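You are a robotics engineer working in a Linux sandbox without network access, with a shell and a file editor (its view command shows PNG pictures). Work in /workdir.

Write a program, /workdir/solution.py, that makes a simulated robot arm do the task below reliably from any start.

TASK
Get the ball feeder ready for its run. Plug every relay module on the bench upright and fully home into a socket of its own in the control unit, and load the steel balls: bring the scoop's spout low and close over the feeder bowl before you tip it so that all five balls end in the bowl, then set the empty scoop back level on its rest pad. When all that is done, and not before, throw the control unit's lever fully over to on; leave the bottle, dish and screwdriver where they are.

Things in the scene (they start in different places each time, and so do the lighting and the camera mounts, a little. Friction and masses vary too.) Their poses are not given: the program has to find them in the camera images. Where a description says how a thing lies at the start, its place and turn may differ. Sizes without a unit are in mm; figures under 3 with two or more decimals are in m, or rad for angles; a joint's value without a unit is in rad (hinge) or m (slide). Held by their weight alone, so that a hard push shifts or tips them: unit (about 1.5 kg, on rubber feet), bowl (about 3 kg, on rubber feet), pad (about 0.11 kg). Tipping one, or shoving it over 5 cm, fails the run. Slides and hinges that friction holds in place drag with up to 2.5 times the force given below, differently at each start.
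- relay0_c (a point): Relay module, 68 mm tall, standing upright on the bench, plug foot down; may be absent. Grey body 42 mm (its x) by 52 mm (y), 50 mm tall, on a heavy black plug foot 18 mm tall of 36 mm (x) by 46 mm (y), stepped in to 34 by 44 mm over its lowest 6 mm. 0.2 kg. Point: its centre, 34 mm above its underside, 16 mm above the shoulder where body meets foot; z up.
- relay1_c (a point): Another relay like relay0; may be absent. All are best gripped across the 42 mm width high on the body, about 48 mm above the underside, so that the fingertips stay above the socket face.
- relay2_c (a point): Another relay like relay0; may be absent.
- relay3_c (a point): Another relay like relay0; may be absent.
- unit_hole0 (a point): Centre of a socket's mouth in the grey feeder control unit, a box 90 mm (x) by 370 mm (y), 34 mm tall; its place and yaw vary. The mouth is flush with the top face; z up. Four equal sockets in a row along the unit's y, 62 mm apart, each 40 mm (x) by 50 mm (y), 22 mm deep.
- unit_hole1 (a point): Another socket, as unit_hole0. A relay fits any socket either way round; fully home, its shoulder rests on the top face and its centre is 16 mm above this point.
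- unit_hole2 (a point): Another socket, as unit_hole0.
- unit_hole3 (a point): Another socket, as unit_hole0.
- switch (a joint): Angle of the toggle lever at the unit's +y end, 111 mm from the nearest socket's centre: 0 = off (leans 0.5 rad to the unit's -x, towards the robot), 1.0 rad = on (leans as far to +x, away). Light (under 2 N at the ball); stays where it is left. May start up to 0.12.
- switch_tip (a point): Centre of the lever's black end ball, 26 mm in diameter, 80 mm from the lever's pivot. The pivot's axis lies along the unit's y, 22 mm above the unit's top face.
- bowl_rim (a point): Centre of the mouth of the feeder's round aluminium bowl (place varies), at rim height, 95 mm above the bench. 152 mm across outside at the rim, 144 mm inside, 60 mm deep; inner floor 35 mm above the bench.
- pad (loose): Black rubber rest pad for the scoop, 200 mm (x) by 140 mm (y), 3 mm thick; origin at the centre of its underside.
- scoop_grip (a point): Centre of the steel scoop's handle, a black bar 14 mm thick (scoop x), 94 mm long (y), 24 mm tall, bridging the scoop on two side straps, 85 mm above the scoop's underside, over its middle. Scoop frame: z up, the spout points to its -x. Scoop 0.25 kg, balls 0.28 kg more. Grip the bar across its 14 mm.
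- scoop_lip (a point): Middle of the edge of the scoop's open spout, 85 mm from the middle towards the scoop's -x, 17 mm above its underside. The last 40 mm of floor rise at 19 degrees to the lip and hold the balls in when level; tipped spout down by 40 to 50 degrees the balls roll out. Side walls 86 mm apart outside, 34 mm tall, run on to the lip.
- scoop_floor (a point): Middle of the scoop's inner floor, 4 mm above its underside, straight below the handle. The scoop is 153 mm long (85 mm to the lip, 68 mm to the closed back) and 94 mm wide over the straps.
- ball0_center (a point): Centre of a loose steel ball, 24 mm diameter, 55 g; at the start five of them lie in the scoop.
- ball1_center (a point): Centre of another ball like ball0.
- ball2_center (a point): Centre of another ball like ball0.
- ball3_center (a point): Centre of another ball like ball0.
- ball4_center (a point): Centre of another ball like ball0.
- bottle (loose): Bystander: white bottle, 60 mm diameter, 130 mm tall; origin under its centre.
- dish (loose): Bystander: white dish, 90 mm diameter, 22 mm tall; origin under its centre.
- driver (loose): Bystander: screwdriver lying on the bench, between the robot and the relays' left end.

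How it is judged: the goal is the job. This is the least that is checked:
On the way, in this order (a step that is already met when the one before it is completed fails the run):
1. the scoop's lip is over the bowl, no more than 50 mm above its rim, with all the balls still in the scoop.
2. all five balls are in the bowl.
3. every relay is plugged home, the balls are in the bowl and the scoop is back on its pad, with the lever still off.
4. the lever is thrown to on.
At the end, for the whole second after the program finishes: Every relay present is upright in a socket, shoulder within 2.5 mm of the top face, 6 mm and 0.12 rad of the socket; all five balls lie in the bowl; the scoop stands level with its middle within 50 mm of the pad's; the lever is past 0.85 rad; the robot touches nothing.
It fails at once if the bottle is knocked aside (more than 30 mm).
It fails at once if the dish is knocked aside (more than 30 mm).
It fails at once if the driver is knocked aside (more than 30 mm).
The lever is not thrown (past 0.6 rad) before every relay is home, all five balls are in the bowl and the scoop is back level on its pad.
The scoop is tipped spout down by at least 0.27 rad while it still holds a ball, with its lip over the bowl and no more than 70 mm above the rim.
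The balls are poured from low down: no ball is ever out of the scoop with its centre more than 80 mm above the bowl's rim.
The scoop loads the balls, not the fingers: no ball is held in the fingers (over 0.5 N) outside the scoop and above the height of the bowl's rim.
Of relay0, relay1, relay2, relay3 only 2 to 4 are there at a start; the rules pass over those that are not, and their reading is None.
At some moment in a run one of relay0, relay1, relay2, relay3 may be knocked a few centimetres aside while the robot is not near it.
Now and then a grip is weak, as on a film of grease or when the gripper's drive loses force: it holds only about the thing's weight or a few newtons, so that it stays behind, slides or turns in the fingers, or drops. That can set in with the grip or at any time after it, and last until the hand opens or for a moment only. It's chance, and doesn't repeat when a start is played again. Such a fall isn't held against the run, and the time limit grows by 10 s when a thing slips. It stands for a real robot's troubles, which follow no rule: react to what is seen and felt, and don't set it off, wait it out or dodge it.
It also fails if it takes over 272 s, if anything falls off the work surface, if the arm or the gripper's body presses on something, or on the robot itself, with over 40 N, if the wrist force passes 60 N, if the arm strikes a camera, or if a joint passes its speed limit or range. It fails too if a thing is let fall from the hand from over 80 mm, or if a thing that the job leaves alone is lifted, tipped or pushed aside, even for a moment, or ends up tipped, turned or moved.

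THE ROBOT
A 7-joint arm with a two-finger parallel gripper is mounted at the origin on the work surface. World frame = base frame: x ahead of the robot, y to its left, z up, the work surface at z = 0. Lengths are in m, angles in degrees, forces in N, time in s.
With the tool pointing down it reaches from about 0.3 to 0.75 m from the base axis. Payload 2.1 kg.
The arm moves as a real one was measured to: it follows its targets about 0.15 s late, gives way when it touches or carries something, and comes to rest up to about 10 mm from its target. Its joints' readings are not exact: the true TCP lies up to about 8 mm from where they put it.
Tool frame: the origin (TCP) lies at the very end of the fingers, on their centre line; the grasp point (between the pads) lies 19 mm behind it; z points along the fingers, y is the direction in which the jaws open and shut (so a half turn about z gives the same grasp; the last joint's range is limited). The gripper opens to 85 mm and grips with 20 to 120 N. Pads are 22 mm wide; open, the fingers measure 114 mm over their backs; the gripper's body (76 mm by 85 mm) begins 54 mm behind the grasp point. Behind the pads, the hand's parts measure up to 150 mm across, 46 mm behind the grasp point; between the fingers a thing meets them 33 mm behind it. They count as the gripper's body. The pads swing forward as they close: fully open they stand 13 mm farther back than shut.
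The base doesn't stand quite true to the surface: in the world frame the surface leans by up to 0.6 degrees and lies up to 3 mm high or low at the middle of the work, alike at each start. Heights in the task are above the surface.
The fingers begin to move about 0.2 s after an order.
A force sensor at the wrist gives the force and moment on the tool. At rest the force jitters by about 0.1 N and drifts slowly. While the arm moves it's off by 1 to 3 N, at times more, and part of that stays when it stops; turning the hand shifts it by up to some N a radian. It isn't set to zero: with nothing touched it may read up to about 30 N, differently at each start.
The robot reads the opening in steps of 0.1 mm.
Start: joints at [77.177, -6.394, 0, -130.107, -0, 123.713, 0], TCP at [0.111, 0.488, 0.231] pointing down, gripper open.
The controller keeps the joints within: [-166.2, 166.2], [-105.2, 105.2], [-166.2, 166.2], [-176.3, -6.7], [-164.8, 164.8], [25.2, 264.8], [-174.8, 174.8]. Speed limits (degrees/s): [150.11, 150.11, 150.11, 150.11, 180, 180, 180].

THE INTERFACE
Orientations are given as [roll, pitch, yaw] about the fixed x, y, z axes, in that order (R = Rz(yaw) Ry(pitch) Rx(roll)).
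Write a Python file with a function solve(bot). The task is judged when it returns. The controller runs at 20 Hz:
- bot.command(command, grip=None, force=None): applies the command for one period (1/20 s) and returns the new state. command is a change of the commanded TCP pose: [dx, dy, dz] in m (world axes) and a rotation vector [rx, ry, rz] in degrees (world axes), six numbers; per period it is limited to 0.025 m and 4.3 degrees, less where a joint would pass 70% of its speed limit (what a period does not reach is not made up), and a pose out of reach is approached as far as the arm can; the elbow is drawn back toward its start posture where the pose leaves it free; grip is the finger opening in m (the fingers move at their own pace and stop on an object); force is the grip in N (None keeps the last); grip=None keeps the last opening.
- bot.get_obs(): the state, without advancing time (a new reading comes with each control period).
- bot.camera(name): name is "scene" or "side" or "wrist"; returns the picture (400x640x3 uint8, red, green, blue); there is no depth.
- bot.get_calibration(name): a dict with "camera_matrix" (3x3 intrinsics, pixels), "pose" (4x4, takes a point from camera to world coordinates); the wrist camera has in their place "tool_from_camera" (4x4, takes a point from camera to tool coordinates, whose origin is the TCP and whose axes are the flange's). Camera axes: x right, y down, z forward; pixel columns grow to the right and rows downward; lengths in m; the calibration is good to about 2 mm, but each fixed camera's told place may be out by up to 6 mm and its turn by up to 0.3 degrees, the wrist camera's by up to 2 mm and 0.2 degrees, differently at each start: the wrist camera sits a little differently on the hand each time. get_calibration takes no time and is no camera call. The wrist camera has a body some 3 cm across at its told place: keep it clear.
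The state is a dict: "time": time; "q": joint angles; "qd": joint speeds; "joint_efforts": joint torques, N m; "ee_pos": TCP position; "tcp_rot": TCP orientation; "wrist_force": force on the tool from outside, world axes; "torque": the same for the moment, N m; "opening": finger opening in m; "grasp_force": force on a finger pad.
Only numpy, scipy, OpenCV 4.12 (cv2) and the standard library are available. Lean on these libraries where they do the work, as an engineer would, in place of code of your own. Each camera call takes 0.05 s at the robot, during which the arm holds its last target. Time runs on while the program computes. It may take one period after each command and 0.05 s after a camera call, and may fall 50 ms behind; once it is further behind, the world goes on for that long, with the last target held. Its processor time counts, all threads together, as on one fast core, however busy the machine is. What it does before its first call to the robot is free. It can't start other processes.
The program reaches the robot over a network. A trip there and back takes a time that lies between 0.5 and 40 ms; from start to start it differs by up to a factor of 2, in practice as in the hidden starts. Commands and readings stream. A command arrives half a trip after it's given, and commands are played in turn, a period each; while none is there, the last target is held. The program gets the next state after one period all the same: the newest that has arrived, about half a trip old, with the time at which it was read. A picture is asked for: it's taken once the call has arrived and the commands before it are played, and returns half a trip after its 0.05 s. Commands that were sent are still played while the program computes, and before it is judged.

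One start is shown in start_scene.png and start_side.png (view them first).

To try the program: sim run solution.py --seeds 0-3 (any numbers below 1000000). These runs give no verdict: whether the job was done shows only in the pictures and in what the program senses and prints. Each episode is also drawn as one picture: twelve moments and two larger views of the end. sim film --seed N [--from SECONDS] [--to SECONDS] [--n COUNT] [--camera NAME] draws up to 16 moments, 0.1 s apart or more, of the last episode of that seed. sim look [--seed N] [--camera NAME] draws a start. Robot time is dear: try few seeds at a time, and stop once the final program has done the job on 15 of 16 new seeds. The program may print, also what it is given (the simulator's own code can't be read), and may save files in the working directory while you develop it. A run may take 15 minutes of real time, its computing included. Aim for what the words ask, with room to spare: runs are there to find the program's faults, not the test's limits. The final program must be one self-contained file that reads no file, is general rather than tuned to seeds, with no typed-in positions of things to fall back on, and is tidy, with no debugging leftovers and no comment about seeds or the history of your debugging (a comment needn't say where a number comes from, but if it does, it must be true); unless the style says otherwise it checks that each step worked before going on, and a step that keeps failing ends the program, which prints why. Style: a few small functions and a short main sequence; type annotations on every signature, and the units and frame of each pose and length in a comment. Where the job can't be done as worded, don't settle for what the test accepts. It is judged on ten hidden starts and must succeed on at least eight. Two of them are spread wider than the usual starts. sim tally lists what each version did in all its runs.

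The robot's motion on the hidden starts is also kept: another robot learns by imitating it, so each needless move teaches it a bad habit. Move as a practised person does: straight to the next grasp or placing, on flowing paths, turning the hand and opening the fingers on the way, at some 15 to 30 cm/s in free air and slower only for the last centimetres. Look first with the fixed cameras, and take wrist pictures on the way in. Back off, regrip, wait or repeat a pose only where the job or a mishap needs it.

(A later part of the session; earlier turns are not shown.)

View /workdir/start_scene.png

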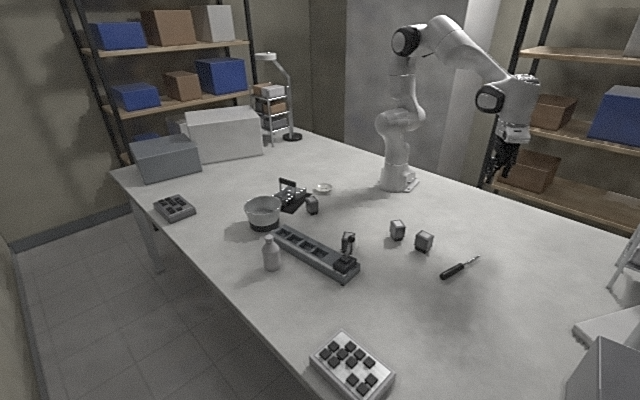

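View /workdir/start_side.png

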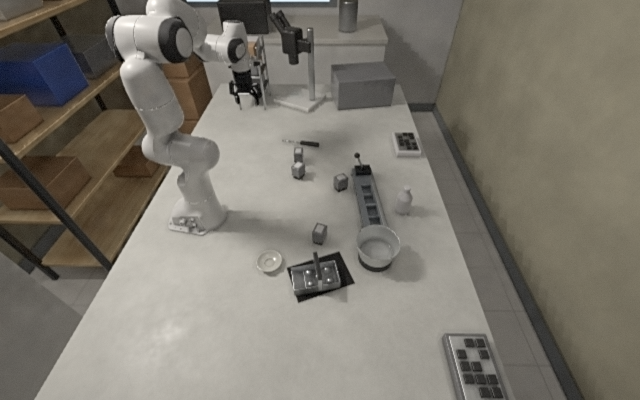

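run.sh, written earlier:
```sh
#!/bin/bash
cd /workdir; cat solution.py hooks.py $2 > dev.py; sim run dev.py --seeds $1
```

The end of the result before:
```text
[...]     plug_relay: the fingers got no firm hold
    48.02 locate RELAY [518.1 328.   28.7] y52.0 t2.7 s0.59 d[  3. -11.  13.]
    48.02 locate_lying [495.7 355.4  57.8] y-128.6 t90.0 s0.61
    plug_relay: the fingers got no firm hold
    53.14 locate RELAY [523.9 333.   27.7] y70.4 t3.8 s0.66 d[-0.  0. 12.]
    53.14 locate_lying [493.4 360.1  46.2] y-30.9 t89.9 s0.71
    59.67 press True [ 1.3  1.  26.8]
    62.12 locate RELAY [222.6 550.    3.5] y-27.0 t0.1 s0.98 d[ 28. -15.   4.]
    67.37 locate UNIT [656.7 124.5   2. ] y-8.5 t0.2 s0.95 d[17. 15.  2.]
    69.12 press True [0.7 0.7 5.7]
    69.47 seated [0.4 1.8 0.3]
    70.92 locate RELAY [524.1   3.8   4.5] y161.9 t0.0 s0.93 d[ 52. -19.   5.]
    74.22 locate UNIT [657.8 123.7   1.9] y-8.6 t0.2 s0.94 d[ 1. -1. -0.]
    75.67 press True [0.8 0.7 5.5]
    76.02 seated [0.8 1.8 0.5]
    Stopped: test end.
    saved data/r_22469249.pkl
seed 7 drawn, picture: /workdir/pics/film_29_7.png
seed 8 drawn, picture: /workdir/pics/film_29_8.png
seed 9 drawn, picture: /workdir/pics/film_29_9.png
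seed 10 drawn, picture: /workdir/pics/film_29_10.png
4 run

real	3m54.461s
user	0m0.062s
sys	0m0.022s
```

```bash
cd /workdir; cat > sh2.py <<'E'
from show import *
f=lambda L,t:min(range(len(L['views'])),key=lambda i:abs(L['views'][i]['b']['time']-t))
out=[]
for a in sys.argv[1:]:
    n,ts=a.split(':'); L=load(n)
    for t in ts.split(','):
        i=f(L,float(t)); fs=[x for x in L['fits'] if x[0]==i]; out.append(tile(dict(L,fits=fs[-1:]),i))
sheet(out)
E
python3 sh2.py 22273362:6.67,7.96 22402403:17.65,22.15 22354868:13.26,20.66,23.57,25.8 22469249:6.53,42.73,48.02,53.14
```

View /workdir/v.png

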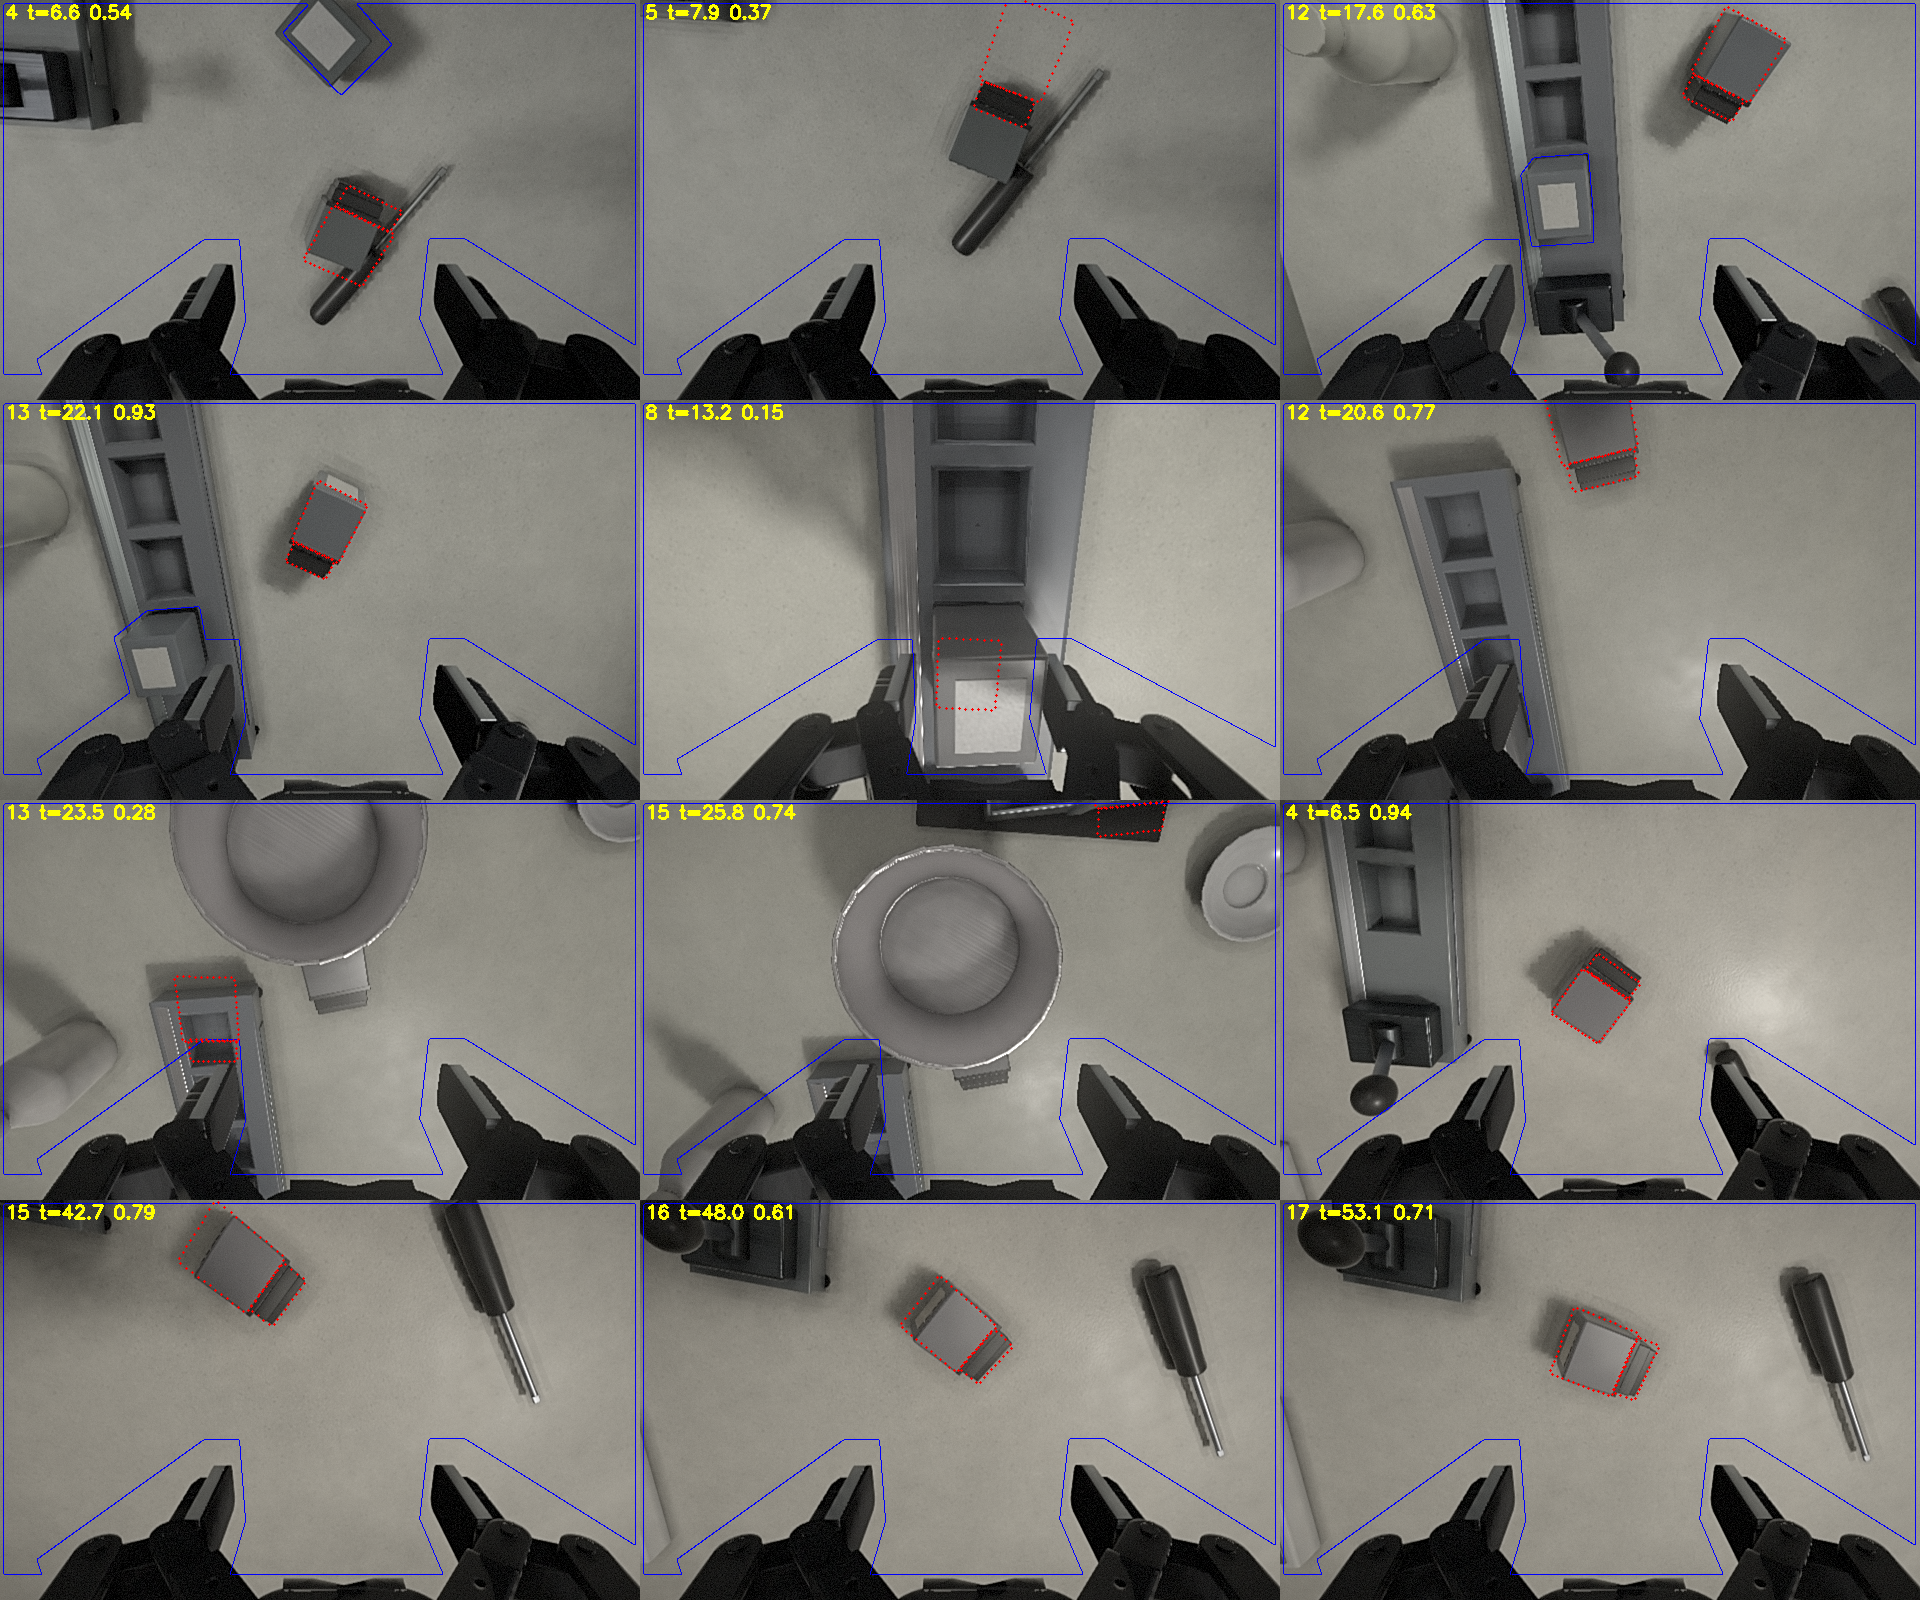

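```bash
cd /workdir; python3 - <<'E'
exec(open('ed.py').read())
between("def lying_relay(","LYING = ",'''def lying_relay(width: float, height: float) -> tuple[Array, Array]:
    """Edge model and pose of a fallen relay (mm across and tall) in a level frame under its shoulder, foot to -y."""
    model = np.vstack([rectangle(width - 1, 49, height, 0, 4, 25), line((width / 2 - 3, -18), (width / 2 - 3, 0), height - 3, -1, 3),
                       line((3 - width / 2, 0), (3 - width / 2, -18), height - 3, -1, 3),
                       line((4 - width / 2, -18), (width / 2 - 4, -18), height - 4, -1, 3)])
    sag = turned("x", np.arctan2(4, 18))  # the heavy foot tips it until the foot's edge is down
    model[:, :3] = apply(sag, model[:, :3])
    return model, sag @ pose((0, -0.018, height / 2e3)) @ turned("zx", 0 if width < height else np.pi / 2, -np.pi / 2)


''')
rep('''    for height in np.unique(model[:, 2]):
        window = (grid.corner - margin * grid.cell, grid.shape + 2 * margin, z + height, grid.cell)''','''    levels = np.rint(model[:, 2] / 0.005)
    for edges in (model[levels == level] for level in np.unique(levels)):
        window = (grid.corner - margin * grid.cell, grid.shape + 2 * margin, z + edges[:, 2].mean(), grid.cell)''')
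rep("        edges = model[model[:, 2] == height]\n","")
between("def locate_lying(","def locate_held(",'''def locate_lying(view: View, unit: Array, guess: Array) -> tuple[Array, float]:
    """Search a wrist picture around the guess for a relay on its side, on the bench or on the unit."""
    grid, yaws = Grid.about(guess[:2, 3], 0.11, 0.002), np.radians(np.arange(0, 360, 6))
    on_unit = np.any([grid.near(apply(unit, (0, y, 0)), 0.05) for y in np.linspace(-0.15, 0.1, 8)], axis=0)
    fits = []
    for model, stance in LYING:
        for z, cells in ((unit[2, 3], ~on_unit), (unit[2, 3] + UNIT_TOP, on_unit)):
            if cells.any():
                layer, xy, score = grid.best(edge_scores(view, model, grid, yaws, z) * cells)
                level, share = refine(view, model, pose((*xy, z), yaws[layer]))
                fits.append((level @ stance, min(share, 2 * score)))
                print('     %.2f %.2f'%(score,share), level[:3,3].round(3))
    return max(fits, key=lambda fit: fit[1])


''')
rep("locate_lying(view, middle)","locate_lying(view, scene.unit, middle)")
save()
E
cat > t5.py <<'E'
from show import *
import time
f=lambda L,t:min(range(len(L['views'])),key=lambda i:abs(L['views'][i]['b']['time']-t))
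U={'22273362':((.612,.085,.003),-2),'22402403':((.686,.102,.004),4.2),'22354868':((.63,.167,.004),4.4),'22469249':((.657,.124,.002),-8.5)}
out=[]
for a in '22273362:6.67,7.96,9.46 22402403:17.65,22.15 22354868:20.66,23.57,25.8 22469249:6.53,42.73,48.02,53.14'.split():
    n,ts=a.split(':'); L=load(n)
    for t in ts.split(','):
        i=f(L,float(t)); V=view(L['views'][i]); fs=[]; rf=S.refine
        def r2(v,m,g,*a): r=rf(v,m,g,*a); fs.append((i,m,g,*r)); return r
        S.refine=r2; t0=time.process_time()
        T,s=S.locate_lying(V,S.pose(U[n][0],np.radians(U[n][1])),S.pose(S.apply(V.tool,(-.04,0,0)))); S.refine=rf
        print(n,t,T[:3,3].round(3),round(s,2),'%.2fs'%(time.process_time()-t0))
        b=[x for x in fs if any(np.allclose(x[3]@st,T) for _,st in S.LYING)]; out.append(tile(dict(L,fits=b),i))
sheet(out)
E
python3 t5.py
```

View /workdir/v.png

```text
     0.45 0.55 [0.369 0.36  0.014]
     0.56 0.92 [0.373 0.35  0.   ]
22273362 6.67 [0.364 0.33  0.017] 0.92 0.17s
     0.48 0.63 [0.368 0.367 0.012]
     0.63 0.90 [0.371 0.351 0.   ]
22273362 7.96 [0.363 0.33  0.017] 0.9 0.16s
     0.34 0.49 [0.368 0.305 0.004]
     0.30 0.57 [0.401 0.207 0.004]
22273362 9.46 [0.416 0.223 0.02 ] 0.57 0.17s
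     0.59 0.85 [0.556 0.055 0.002]
     0.49 0.55 [0.685 0.064 0.039]
     0.59 0.74 [0.562 0.054 0.011]
     0.45 0.43 [0.69  0.061 0.04 ]
22402403 17.65 [0.566 0.076 0.023] 0.85 0.34s
     0.61 0.78 [0.557 0.052 0.003]
     0.39 0.63 [0.658 0.063 0.039]
     0.55 0.62 [0.563 0.055 0.002]
     0.37 0.44 [0.656 0.018 0.033]
22402403 22.15 [0.567 0.073 0.025] 0.78 0.33s
     0.33 0.53 [ 0.534 -0.037  0.003]
     0.49 0.55 [0.619 0.059 0.039]
     0.37 0.97 [ 0.527 -0.035  0.002]
     0.44 0.60 [0.63  0.047 0.037]
22354868 20.66 [ 0.522 -0.013  0.018] 0.74 0.32s
     0.37 0.61 [ 0.533 -0.041  0.003]
     0.30 0.53 [ 0.643 -0.026  0.033]
     0.43 0.75 [ 0.528 -0.035  0.   ]
     0.27 0.50 [ 0.64  -0.03   0.044]
22354868 23.57 [ 0.523 -0.013  0.017] 0.75 0.31s
     0.34 0.54 [ 0.525 -0.048  0.004]
     0.32 0.36 [ 0.485 -0.219  0.004]
22354868 25.8 [ 0.521 -0.025  0.025] 0.54 0.15s
     0.42 0.75 [ 0.479  0.212 -0.008]
     0.52 0.96 [ 0.481  0.209 -0.002]
22469249 6.53 [0.468 0.191 0.015] 0.96 0.17s
     0.43 0.75 [ 0.514  0.351 -0.005]
     0.54 0.90 [0.51  0.349 0.002]
22469249 42.73 [0.493 0.363 0.019] 0.9 0.16s
     0.43 0.57 [ 0.516  0.349 -0.001]
     0.07 0.00 [0.624 0.235 0.036]
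     0.52 0.71 [0.512 0.348 0.001]
     0.08 0.00 [0.624 0.235 0.036]
22469249 48.02 [0.494 0.362 0.017] 0.71 0.30s
     0.40 0.72 [0.545 0.342 0.001]
     0.18 0.61 [0.629 0.254 0.043]
     0.49 0.97 [ 0.513  0.362 -0.004]
     0.18 0.70 [0.632 0.252 0.038]
22469249 53.14 [0.492 0.369 0.012] 0.97 0.32s
```

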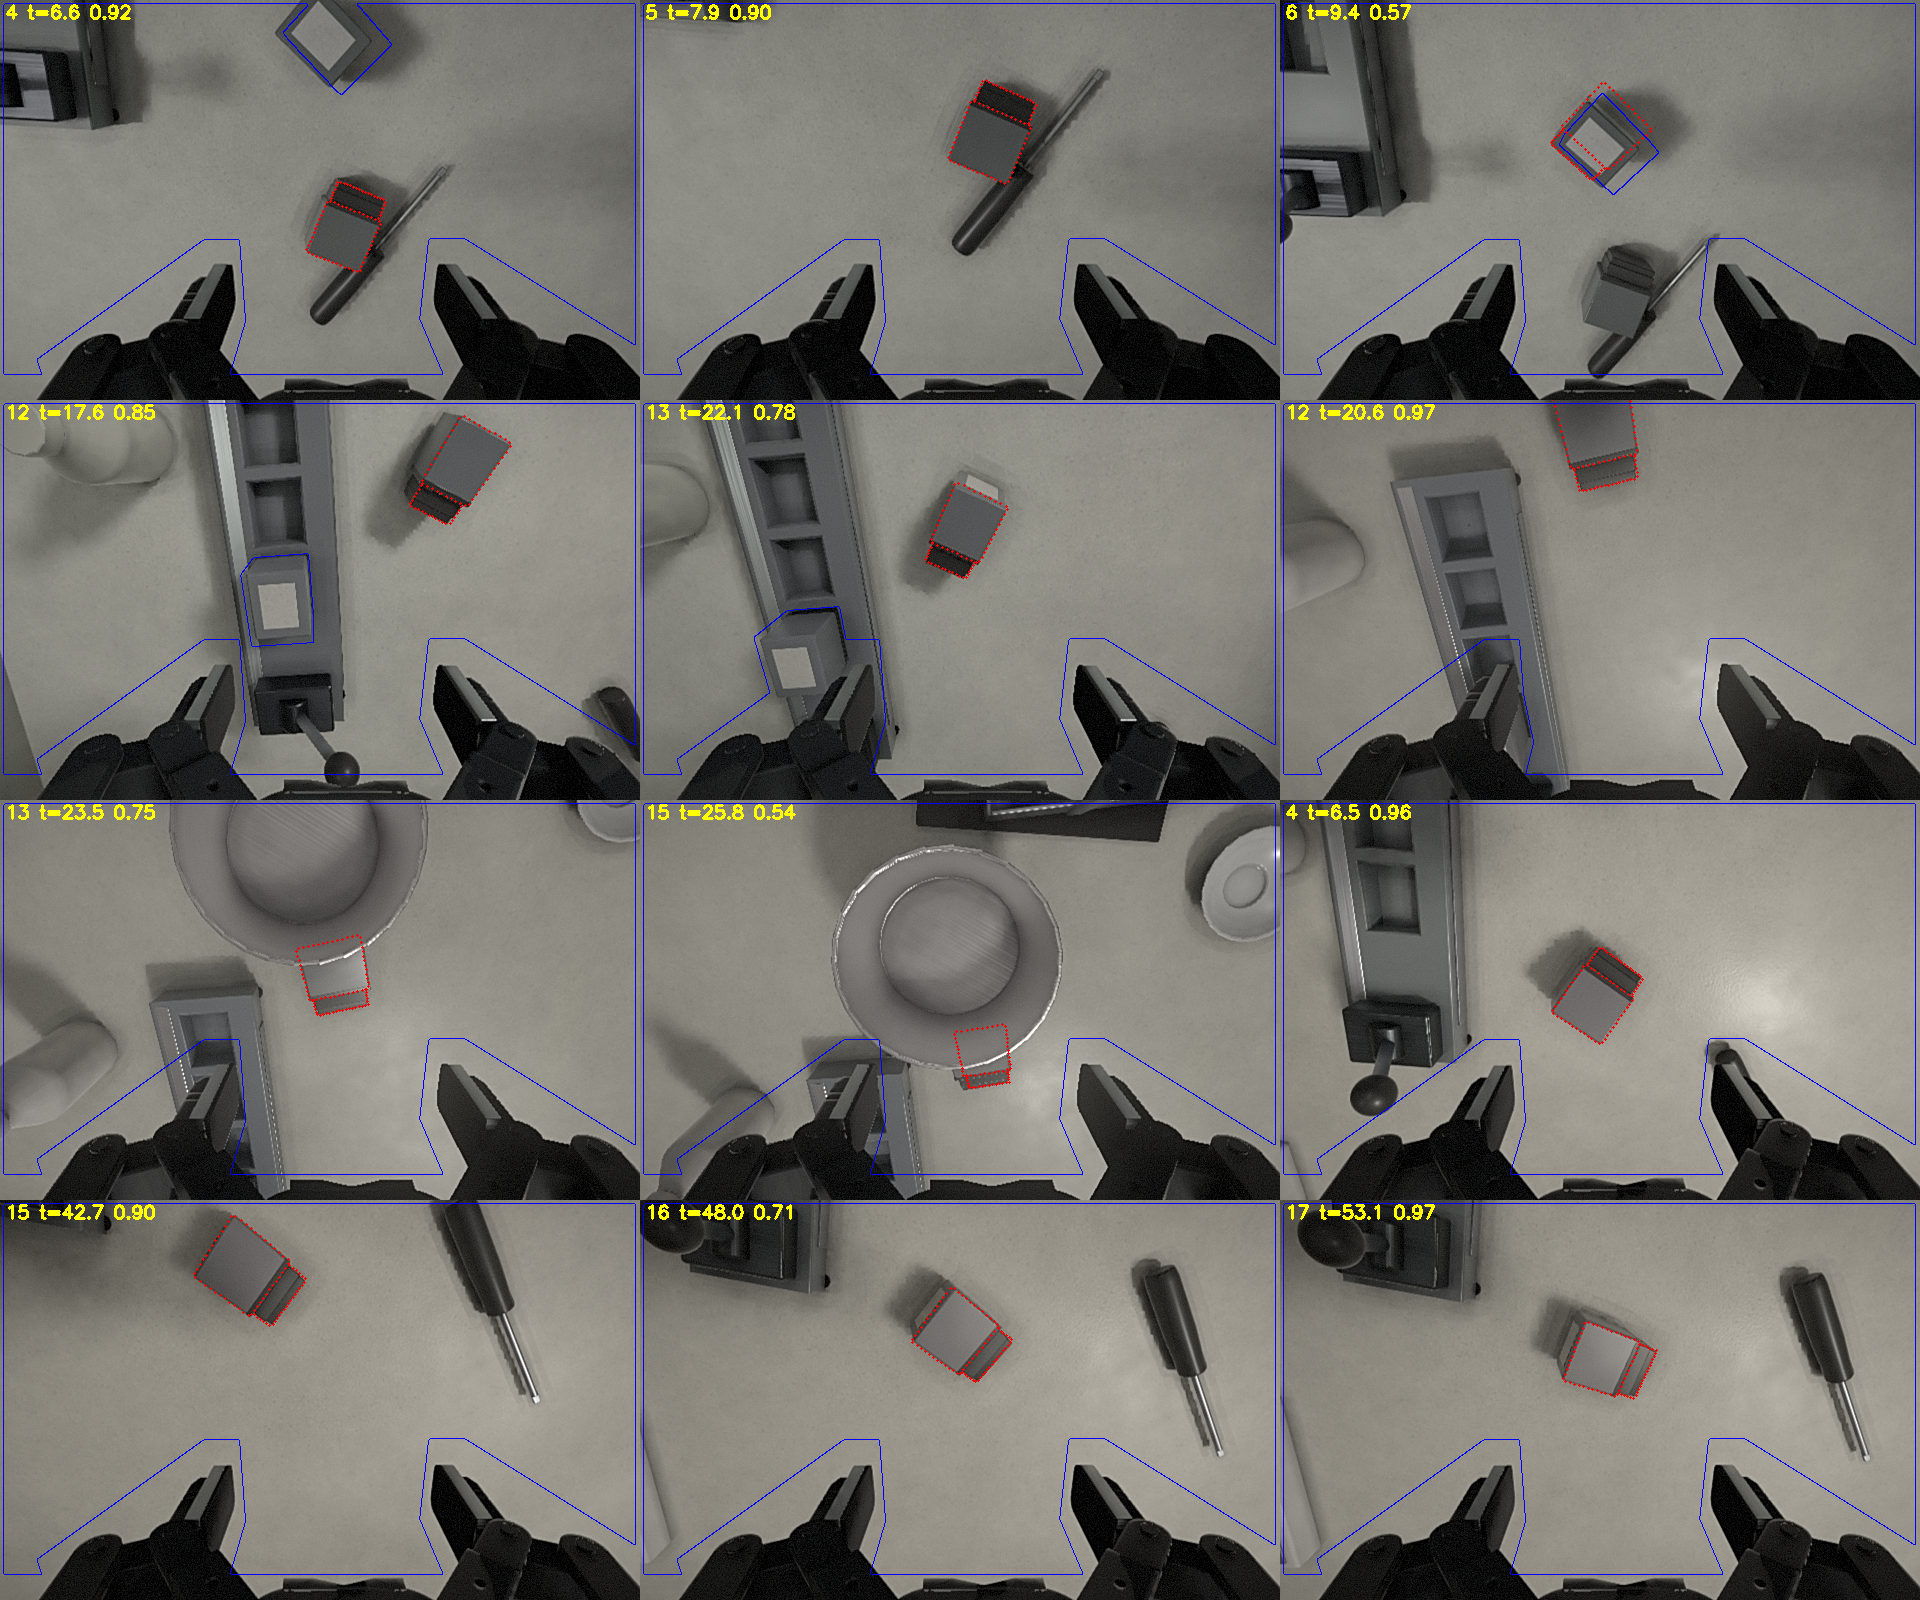

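```bash
cd /workdir; python3 - <<'E'
exec(open('ed.py').read())
rep("                print('     %.2f %.2f'%(score,share), level[:3,3].round(3))\n","")
between("    eye_z = ","    for corners, shade","")
rep("for corners, shade in parts:","for corners, shade in RELAY_PARTS:")
rep("def relay_scores(view: View, grid: Grid, stances: Sequence[Array])","def relay_scores(view: View, grid: Grid, yaws: Vector)")
rep("with a drawn relay, for each stance (its pose about the cell) and grid cell.","with a drawn relay standing on the bench, for each yaw and grid cell.")
rep("pose((*centre[:2], 0)) @ s, centre, half, grid.cell) for s in stances]","pose((*centre[:2], 0), yaw), centre, half, grid.cell) for yaw in yaws]")
rep("[pose((0, 0, 0), np.pi / 4)]","[np.pi / 4]")
rep("[pose((0, 0, 0), a) for a in yaws]","yaws")
rep("        if share > 0.8:\n","        if share > 0.85:\n")
rep("middle)\n        if share > 0.6:","middle)\n        if share > 0.68:")
rep('''    level = pose(apply(relay, (0, 0, 0.046)) + (0, 0, 0.008),''','''    level = pose(apply(relay, (0, 0, 0.046)) + (0, 0, 0.005),''')
rep('turned("x", -0.6)','turned("x", -0.5)')
between("    for width, turn, gap, highest in","def lying_grasp",'''    options = []
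    for width, turn, gap, highest in ((RELAY_WIDTH, 0, 0.020, RELAY_TCP_Z + 0.006), (RELAY_WIDTH, 0, 0.010, RELAY_TCP_Z_MAX),
                                      (RELAY_LENGTH, np.pi / 2, 0.010, RELAY_TCP_Z_MAX)):
        frame = relay @ pose((0, 0, 0), turn)
        height = clear_height(scene, [grip_hand(frame, 0, robot.aim[5])], width + gap, 0.004) + 0.002 - relay[2, 3]
        options.append((max(height - highest, 0), height, frame, width, gap))
    _, height, frame, width, gap = min(options, key=lambda option: option[0])
    robot.opening = width + gap
    return grip_hand(frame, np.clip(height, RELAY_TCP_Z, RELAY_TCP_Z_MAX), robot.aim[5]), width


''')
between("    room *= grid.near","    spot = ",'''    room *= grid.near((0, 0), 0.6) & ~grid.near((0, 0), 0.4)
    room -= 0.1 * grid.ranges(robot.aim[:2])
''')
between("    def near(self","\n\ndef edge_scores",'''    def ranges(self, xy: Vector) -> Array:
        """Distance of each cell from a world point."""
        i, j = np.ogrid[:self.shape[0], :self.shape[1]]
        return np.hypot(self.corner[0] + i * self.cell - xy[0], self.corner[1] + j * self.cell - xy[1])

    def near(self, xy: Vector, radius: float) -> Array:
        """Mask of the cells within a radius of a world point."""
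        return self.ranges(xy) < radius
''')
rep('''        try:
            take(robot, grasp, 0.05 if standing else 0.07, width, 60)
''','''        scene.loose.insert(0, relay)
        take(robot, grasp, 0.05 if standing else 0.07, width)
        scene.loose.pop(0)
        try:
''')
rep('''            view = robot.look()
            relay = view.tool @ locate_held(view, LABEL, held)
            if socket_holding(scene, relay) is None:
''','''            relay, share = locate(robot.look(), LABEL, hand_pose(robot.hand) @ held, 0.012, 0.0)
            if share < 0.7 or socket_holding(scene, relay) is None:
''')
rep("width: float, squeeze: float) -> None:\n    \"\"\"Come","width: float) -> None:\n    \"\"\"Come")
rep("robot.grip(width, squeeze)","robot.grip(width)")
rep("HANDLE_WIDTH, 100)","HANDLE_WIDTH)")
rep("def grip(self, width: float, squeeze: float)","def grip(self, width: float)")
rep("self.opening, self.squeeze = 0.0, squeeze","self.opening, self.squeeze = 0.0, SQUEEZE")
rep('''        firm = self.wait(0.8, lambda: self.state["grasp_force"] > 0.6 * squeeze)''','''        firm = self.wait(0.8, lambda: self.state["grasp_force"] > 0.6 * SQUEEZE)''')
rep("0.085, 60.0","0.085, SQUEEZE")
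rep("TRIES = 5\n","SQUEEZE, FULL_SQUEEZE = 60.0, 120.0  # the usual grip, and the grip once it is felt to slacken\nTRIES = 5\n")
rep('''        if self.state["opening"] < self.width - 0.006:''','''        if self.width and self.state["grasp_force"] < 0.85 * SQUEEZE:
            self.squeeze = FULL_SQUEEZE
        if self.state["opening"] < self.width - 0.006:''')
rep("0.3 * robot.squeeze","0.3 * SQUEEZE")
rep('''        view = robot.look()
        scoop = view.tool @ locate_held(view, SCOOP, held)
        if distance''','''        scoop, share = locate(robot.look(), SCOOP, hand_pose(robot.hand) @ held, 0.01, 0.05)
        if share < 0.5 or distance''')
save()
E
cat >> hooks.py <<'E'
_step2=Robot.step
def _s2(s):
    q=s.squeeze; _step2(s)
    if s.squeeze>q: note('SLACK %.0f'%s.state['grasp_force'])
Robot.step=_s2
E
cat > inj_scoop.py <<'E'
import random as _rnd
_I=dict(n=0,t=None)
_grip=Robot.grip
def _g(s,w):
    _grip(s,w); _I['t']=None
    if _I['n']==0: _I['t']=_rnd.SystemRandom().randint(12,70)
    _I['n']+=1
Robot.grip=_g
def _cmd(s,c,g,f):
    if _I['t'] is not None and _R[0].width:
        _I['t']-=1
        if _I['t']==0: note('INJECT',_R[0].hand.round(3))
        if -4<_I['t']<=0: g=_R[0].width+.004
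    return s.b.command(c,g,f)
_Bot.command=_cmd
def plug_relay(r,s,a): s.loose.clear(); s.unit[2,3]=.003; r.move(down((*s.unit[:2,3]-(.05,.1),.2),1.57))
def throw_lever(*a): raise Failure('test end')
E
time ./run.sh 11-14 inj_scoop.py
```

```text
seed 11: ran (12.26 s, 0.8 s of it while the program computed)
  peaks (forces smoothed over 0.04 s; joint_speed as a share of its limit): {'wrist_N': 6.69, 'joint_speed': 0.48}
  printed:
    0.10 find_relays 2
    4.24 locate BOWL [ 488.4 -215.8    0.9] y-0.1 t0.1 s0.75 d[-2. -1. -2.]
    5.44 locate SCOOP [ 453.1 -470.     8.2] y-23.7 t0.2 s0.90 d[ -2. -10.   5.]
    5.44 locate PAD [ 452.8 -461.4   -1. ] y-33.7 t0.5 s0.97 d[-2. -1. -4.]
    7.80 locate_held SCOOP d[ 2.4 -1.4 -0.9] s0.72
    8.90 INJECT [ 0.485 -0.336  0.179  3.144  0.003  0.112]
    9.00 locate_held SCOOP d[ 2.5 -0.1  2. ] s0.76
    9.15 SLACK 0
    load_balls: the fingers lost their hold
    10.55 locate SCOOP [ 455.4 -329.9    7. ] y-34.2 t4.3 s0.28 d[-34.  -5.   2.]
    load_balls: cannot make out the scoop
    10.72 locate SCOOP [ 457.5 -330.8    6.3] y-34.9 t3.7 s0.24 d[-32.  -6.   1.]
    load_balls: cannot make out the scoop
    10.77 locate SCOOP [ 457.6 -330.5    7.9] y-34.3 t3.5 s0.23 d[-32.  -6.   3.]
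    load_balls: cannot make out the scoop
    10.89 locate SCOOP [ 477.  -313.5    6.6] y-124.3 t1.9 s0.25 d[-13.  11.   1.]
    load_balls: cannot make out the scoop
    Stopped: load_balls went wrong 5 times.
    saved data/r_22612402.pkl
seed 12: ran (47.56 s, 1.29 s of it while the program computed)
  peaks (forces smoothed over 0.04 s; joint_speed as a share of its limit): {'wrist_N': 12.61, 'joint_speed': 0.34}
  printed:
    0.10 find_relays 4
    3.93 locate BOWL [642.9 -68.    2.9] y0.0 t0.1 s0.83 d[13. -3. -0.]
    5.09 locate SCOOP [ 469.  -268.2    6.4] y-2.5 t0.3 s0.84 d[ -1. -13.   3.]
    5.09 locate PAD [ 480.9 -261.4   -0.5] y-0.9 t0.3 s0.84 d[11. -6. -3.]
    7.29 INJECT [ 0.469 -0.267  0.129  3.142 -0.005  1.527]
    7.44 locate_held SCOOP d[ 1.2  0.7 -0.5] s0.82
    7.54 SLACK 0
    load_balls: the fingers lost their hold
    9.04 locate SCOOP [ 465.4 -269.8    5.9] y-0.9 t2.3 s0.83 d[-29. -15.   3.]
    11.87 locate_held SCOOP d[1.9 0.7 0.1] s0.78
    17.32 press True [-0.1 -1.3 12. ]
    load_balls: the thing in the fingers has slipped out of place
    18.67 locate SCOOP [ 465.3 -272.2    6.4] y-1.3 t0.6 s0.93 d[-1. -1.  3.]
    21.49 locate_held SCOOP d[3.5 0.3 0.4] s0.76
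    26.85 press True [-0.7 -1.3 13.1]
    load_balls: the thing in the fingers has slipped out of place
    28.20 locate SCOOP [ 464.3 -273.4    6.4] y-1.5 t0.5 s0.88 d[-1.  0.  3.]
    31.04 locate_held SCOOP d[3.7 0.5 1. ] s0.75
    36.39 press True [-0.5 -0.8 13. ]
    load_balls: the thing in the fingers has slipped out of place
    37.74 locate SCOOP [ 464.1 -274.1    6.4] y-1.9 t0.5 s0.93 d[-1.  1.  3.]
    40.56 locate_held SCOOP d[-4.   0.6  1.6] s0.71
    45.91 press True [-0.4 -0.7 13. ]
    load_balls: the thing in the fingers has slipped out of place
    Stopped: load_balls went wrong 5 times.
    saved data/r_22691508.pkl
seed 13: ran (12.64 s, 1.28 s of it while the program computed)
  peaks (forces smoothed over 0.04 s; joint_speed as a share of its limit): {'wrist_N': 7.32, 'joint_speed': 0.41}
  printed:
    0.10 find_relays 4
    4.37 locate BOWL [ 420.3 -150.6    3.4] y0.1 t0.1 s0.76 d[ 5. -1.  0.]
    5.82 locate SCOOP [ 463.4 -461.7    7.7] y-10.1 t0.1 s0.85 d[-7. -7.  5.]
    5.82 locate PAD [ 475.6 -462.3    2.4] y-6.9 t0.3 s0.83 d[ 6. -7. -1.]
    8.18 locate_held SCOOP d[ 0.9 -0.6 -0.4] s0.74
    9.07 INJECT [ 0.445 -0.356  0.181  3.149  0.002  0.715]
    9.32 SLACK 0
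    load_balls: the fingers lost their hold
    10.72 locate SCOOP [ 393.9 -327.2    8.1] y-154.6 t1.7 s0.29 d[-39. -49.   3.]
    load_balls: cannot make out the scoop
    10.85 locate SCOOP [ 376.6 -200.5    4.8] y-151.5 t1.4 s0.35 d[-57.  78.   0.]
    load_balls: cannot make out the scoop
    11.05 locate SCOOP [ 376.3 -200.6    4.3] y-151.3 t1.3 s0.35 d[-57.  78.  -0.]
    load_balls: cannot make out the scoop
    11.17 locate SCOOP [ 376.6 -200.5    4. ] y-151.3 t1.4 s0.35 d[-57.  78.  -1.]
    load_balls: cannot make out the scoop
    Stopped: load_balls went wrong 5 times.
    saved data/r_22606186.pkl
seed 14: ran (12.82 s, 1.21 s of it while the program computed)
  peaks (forces smoothed over 0.04 s; joint_speed as a share of its limit): {'wrist_N': 7.37, 'joint_speed': 0.45}
  printed:
    0.10 find_relays 3
    4.38 locate BOWL [ 581.1 -170.6    3.3] y-0.0 t0.0 s0.70 d[ 6. -1.  0.]
    5.38 locate SCOOP [ 543.5 -344.4    6.3] y-14.1 t0.2 s0.97 d[9. 6. 3.]
    5.38 locate PAD [ 537.2 -350.7    0.8] y-14.3 t0.4 s0.98 d[ 2. -1. -2.]
    7.73 locate_held SCOOP d[ 1.9  0.  -0.1] s0.72
    8.88 locate_held SCOOP d[ 2.6 -0.1  0.2] s0.77
    8.98 INJECT [ 0.595 -0.277  0.182  3.141 -0.002  0.145]
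    9.23 SLACK 0
    load_balls: the fingers lost their hold
    10.83 locate SCOOP [ 577.1 -248.6    5.9] y-14.4 t2.6 s0.29 d[-19.  22.   3.]
    load_balls: cannot make out the scoop
    10.99 locate SCOOP [ 597.5 -255.     4.4] y-14.8 t4.2 s0.28 d[ 1. 15.  1.]
    load_balls: cannot make out the scoop
    11.29 locate SCOOP [ 596.  -253.5    8.9] y-14.6 t3.5 s0.28 d[-0. 17.  6.]
    load_balls: cannot make out the scoop
    11.43 locate SCOOP [ 592.4 -251.9   -1.9] y-14.3 t1.7 s0.31 d[-4. 18. -5.]
    load_balls: cannot make out the scoop
    Stopped: load_balls went wrong 5 times.
    saved data/r_22603725.pkl
seed 11 drawn, picture: /workdir/pics/film_33_11.png
seed 12 drawn, picture: /workdir/pics/film_33_12.png
seed 13 drawn, picture: /workdir/pics/film_33_13.png
seed 14 drawn, picture: /workdir/pics/film_33_14.png
4 run

real	2m12.612s
user	0m0.064s
sys	0m0.029s
```

```bash
cd /workdir; python3 sh2.py 22612402:7.8,9.0,10.55 22606186:8.18,10.72 22603725:10.83 22691508:11.87,13.9,23.5
```

View /workdir/v.png

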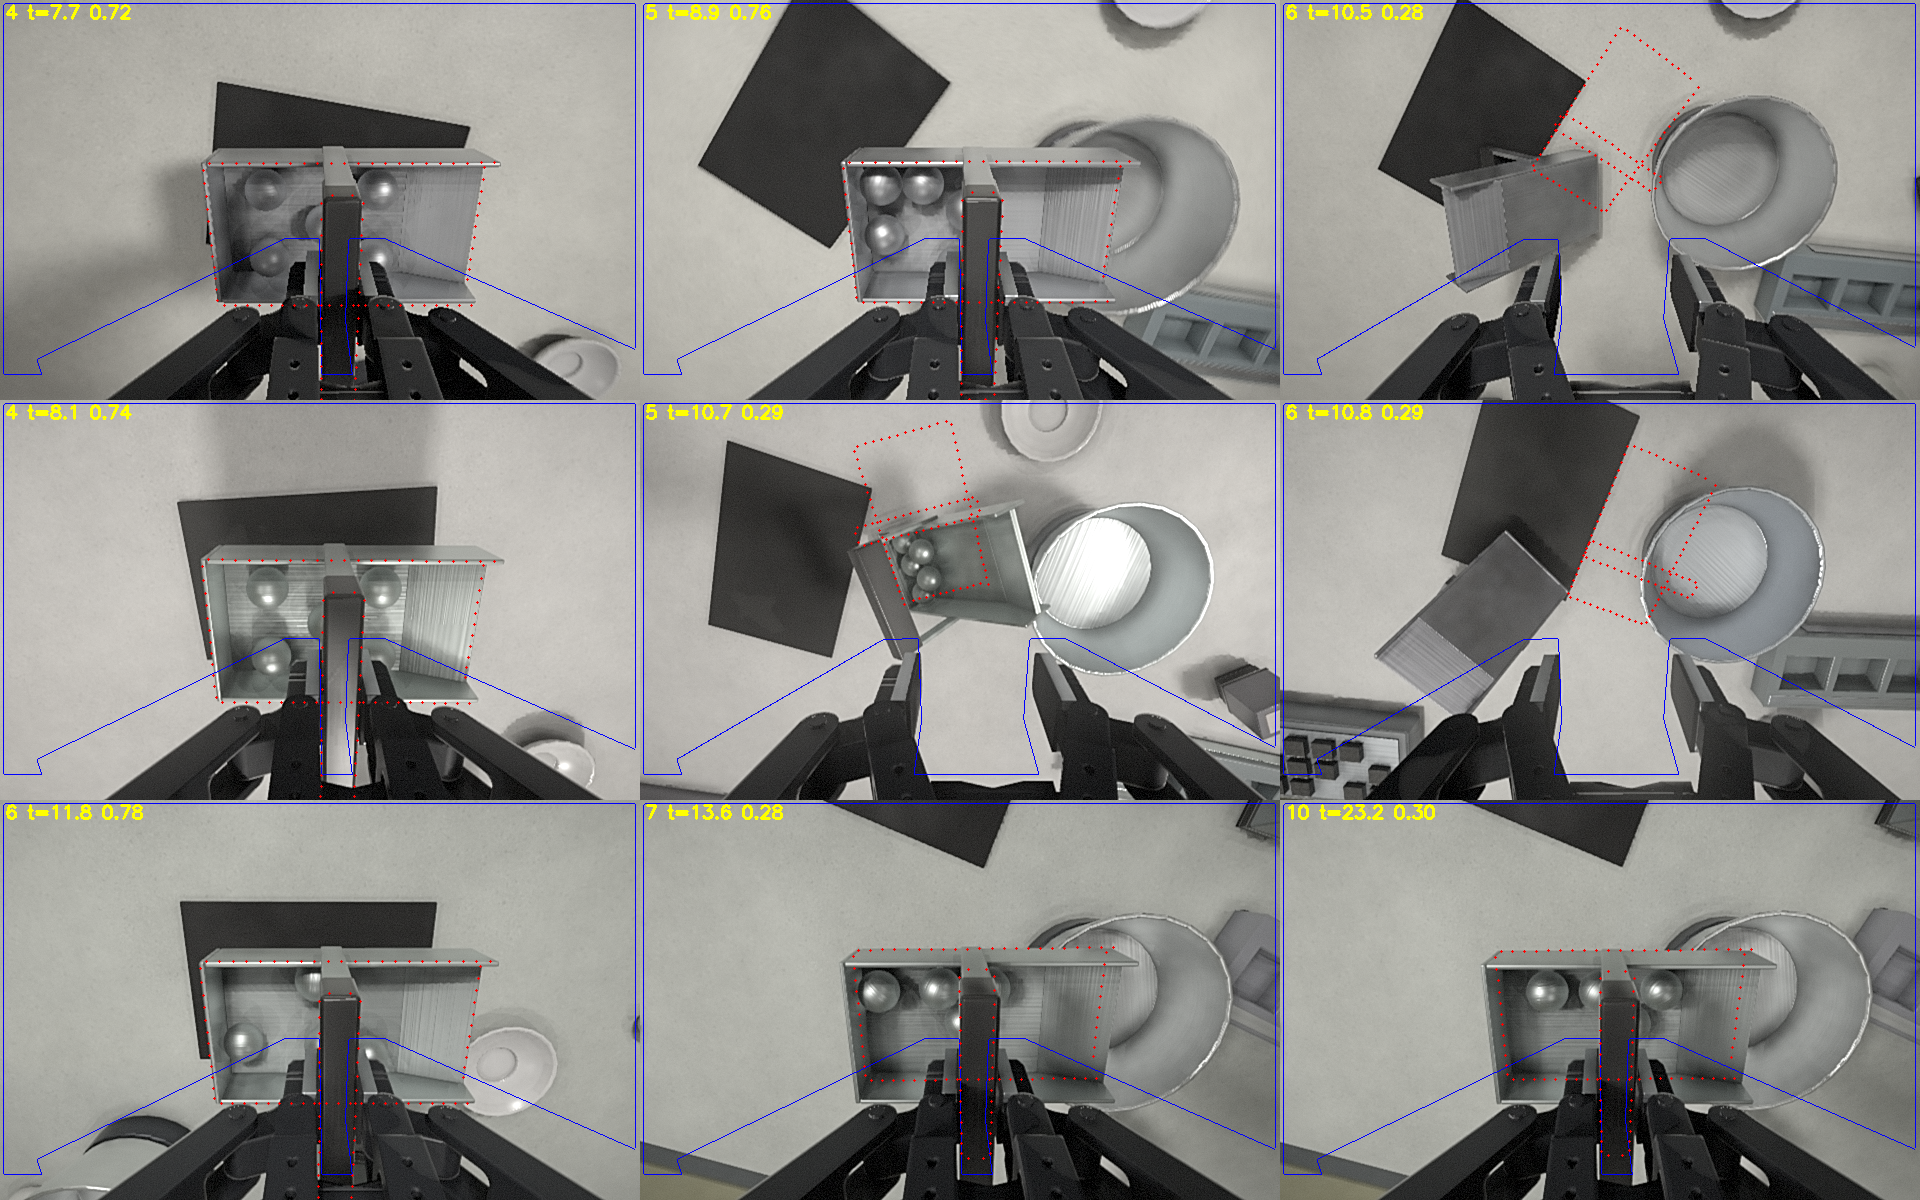

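```bash
cd /workdir; python3 - <<'E'
exec(open('ed.py').read())
rep('''SCOOP = np.vstack([rectangle(14, 94, 97, 0, 6), line((-85, 43), (68, 43), 34, -1, 7),
                   line((68, -43), (-85, -43), 34, -1, 7), line((68, 43), (68, -43), 34, -1, 7),
                   line((-85, -40), (-85, 40), 17, -1, 7)])
''','''SCOOP_ON_PAD = np.vstack([rectangle(14, 94, 97, 0, 6), line((-85, 43), (68, 43), 34, -1, 7),
                          line((68, -43), (-85, -43), 34, -1, 7), line((68, 43), (68, -43), 34, -1, 7),
                          line((-85, -40), (-85, 40), 17, -1, 7)])
SCOOP = SCOOP_ON_PAD * (1, 1, 1, 1, 0)  # against any background
''')
rep("locate(view, SCOOP, scene.scoop, 0.04","locate(view, SCOOP_ON_PAD, scene.scoop, 0.04")
between("    for slide in (0.0,","def count_balls",'''    fits = []
    for slide in (0.0, 0.005, -0.005, 0.010, 0.015, 0.020, 0.025):
        thing, share = refine(view, model, view.tool @ held @ pose((0, 0, -slide)))
        fits.append((share - 4 * abs(slide), np.linalg.inv(view.tool) @ thing))
        if share > 0.85:
            break
    merit, found = max(fits, key=lambda fit: fit[0])
    if merit < 0.5:
        raise Mishap("the thing in the fingers has slipped out of place")
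    return found


''')
rep("0.034, 0.053, 0.068 ","0.034, 0.053, 0.061 ")
rep("take(robot, grasp, 0.045, HANDLE_WIDTH)","take(robot, grasp, 0.052, HANDLE_WIDTH)")
save()
E
cat > t6.py <<'E'
from show import *
import glob,time
np.set_printoptions(precision=1,suppress=True)
for f in sorted(glob.glob('data/r_22*.pkl')):
    L=load(f); seen=set()
    for n,m,g,T,s in L['fits']:
        v=L['views'][n]
        if len(m)==len(S.SCOOP) and v['a']['grasp_force']>30 and n not in seen:
            seen.add(n); V=view(v); h=np.linalg.inv(V.tool)@g; o=[]
            for off in (0,.012):
                hh=h@S.pose((0,0,off)); t=time.process_time()
                try: r=S.locate_held(V,S.SCOOP,hh); o.append('%s %.2f %dms'%((r-hh)[:3,3]*1e3,S.refine(V,S.SCOOP,V.tool@r)[1],(time.process_time()-t)*1e3))
                except S.Mishap: o.append('LOST')
            print(f,n,*o,sep='  ')
E
python3 t6.py
```

```text
data/r_22180554.pkl  16  [1.9 0.1 0.8] 0.92 12ms  [ 1.9  0.1 12.6] 0.92 15ms
data/r_22180554.pkl  17  [3.7 0.  0.6] 0.94 11ms  [ 3.7  0.  12.6] 0.94 15ms
data/r_22188896.pkl  16  [ 2.9 -1.8  5.2] 0.75 37ms  [ 2.2 -0.9 14.3] 0.77 64ms
data/r_22188896.pkl  17  [ 2.1 -0.3  3.1] 0.87 44ms  [ 2.2 -0.2 15.1] 0.87 88ms
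data/r_22192781.pkl  20  [2.9 0.  2.8] 0.83 49ms  [ 2.7  0.2 14.2] 0.83 29ms
data/r_22192781.pkl  21  [ 3.2 -1.1  5.6] 0.85 12ms  [ 2.3  0.3 13. ] 0.83 17ms
data/r_22197826.pkl  20  [ 1.6 -0.9  0.9] 0.76 12ms  [ 1.6 -0.9 12.6] 0.73 28ms
data/r_22197826.pkl  21  [ 2.9 -0.7  1. ] 0.90 11ms  [ 3.1 -0.7 12.7] 0.88 16ms
data/r_22603725.pkl  4  [ 2.1 -1.2  1.5] 0.86 13ms  [ 3.8 -1.2 13.3] 0.90 19ms
data/r_22603725.pkl  5  [ 4.5 -1.   2.1] 0.90 24ms  [ 4.6 -1.  14.1] 0.90 18ms
data/r_22606186.pkl  4  [ 0.9 -1.2 -1.7] 0.79 110ms  [ 0.5 -1.2  9.8] 0.72 68ms
data/r_22612402.pkl  4  [ 2.7 -0.7  0.2] 0.84 77ms  [ 4.7 -0.6 11.4] 0.84 50ms
data/r_22612402.pkl  5  [ 4.9 -0.5 -0.2] 0.67 45ms  [-4.1 -0.5 19.1] 0.73 42ms
data/r_22691508.pkl  4  [ 2.2  0.7 -1.5] 0.76 46ms  [ 1.3  0.4 10.7] 0.92 32ms
data/r_22691508.pkl  6  [ 2.   0.4 -0.7] 0.92 13ms  [ 1.8  0.4 11.3] 0.92 34ms
data/r_22691508.pkl  7  [ 5.1 -0.8  2.6] 0.89 46ms  [ 5.1 -0.9 14.8] 0.89 47ms
data/r_22691508.pkl  9  [-4.1  0.4  0.8] 0.80 47ms  [ 3.6  0.4 12.8] 0.92 27ms
data/r_22691508.pkl  10  [-3.2 -0.9  4.2] 0.80 44ms  [-3.2 -0.9 16. ] 0.80 45ms
data/r_22691508.pkl  12  [-4.1  0.3  0.8] 0.86 18ms  [ 5.2  0.7 12.5] 0.94 34ms
data/r_22691508.pkl  13  [-3.1 -0.8  4.1] 0.80 50ms  [ 4.8 -0.8 16.1] 0.80 47ms
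data/r_22691508.pkl  15  [-4.   0.4  0.6] 0.86 12ms  [ 6.6  0.4 12.6] 0.94 16ms
data/r_22691508.pkl  16  [-3.1 -0.9  3.9] 0.76 46ms  [ 6.6 -0.9 15.9] 0.92 16ms
```

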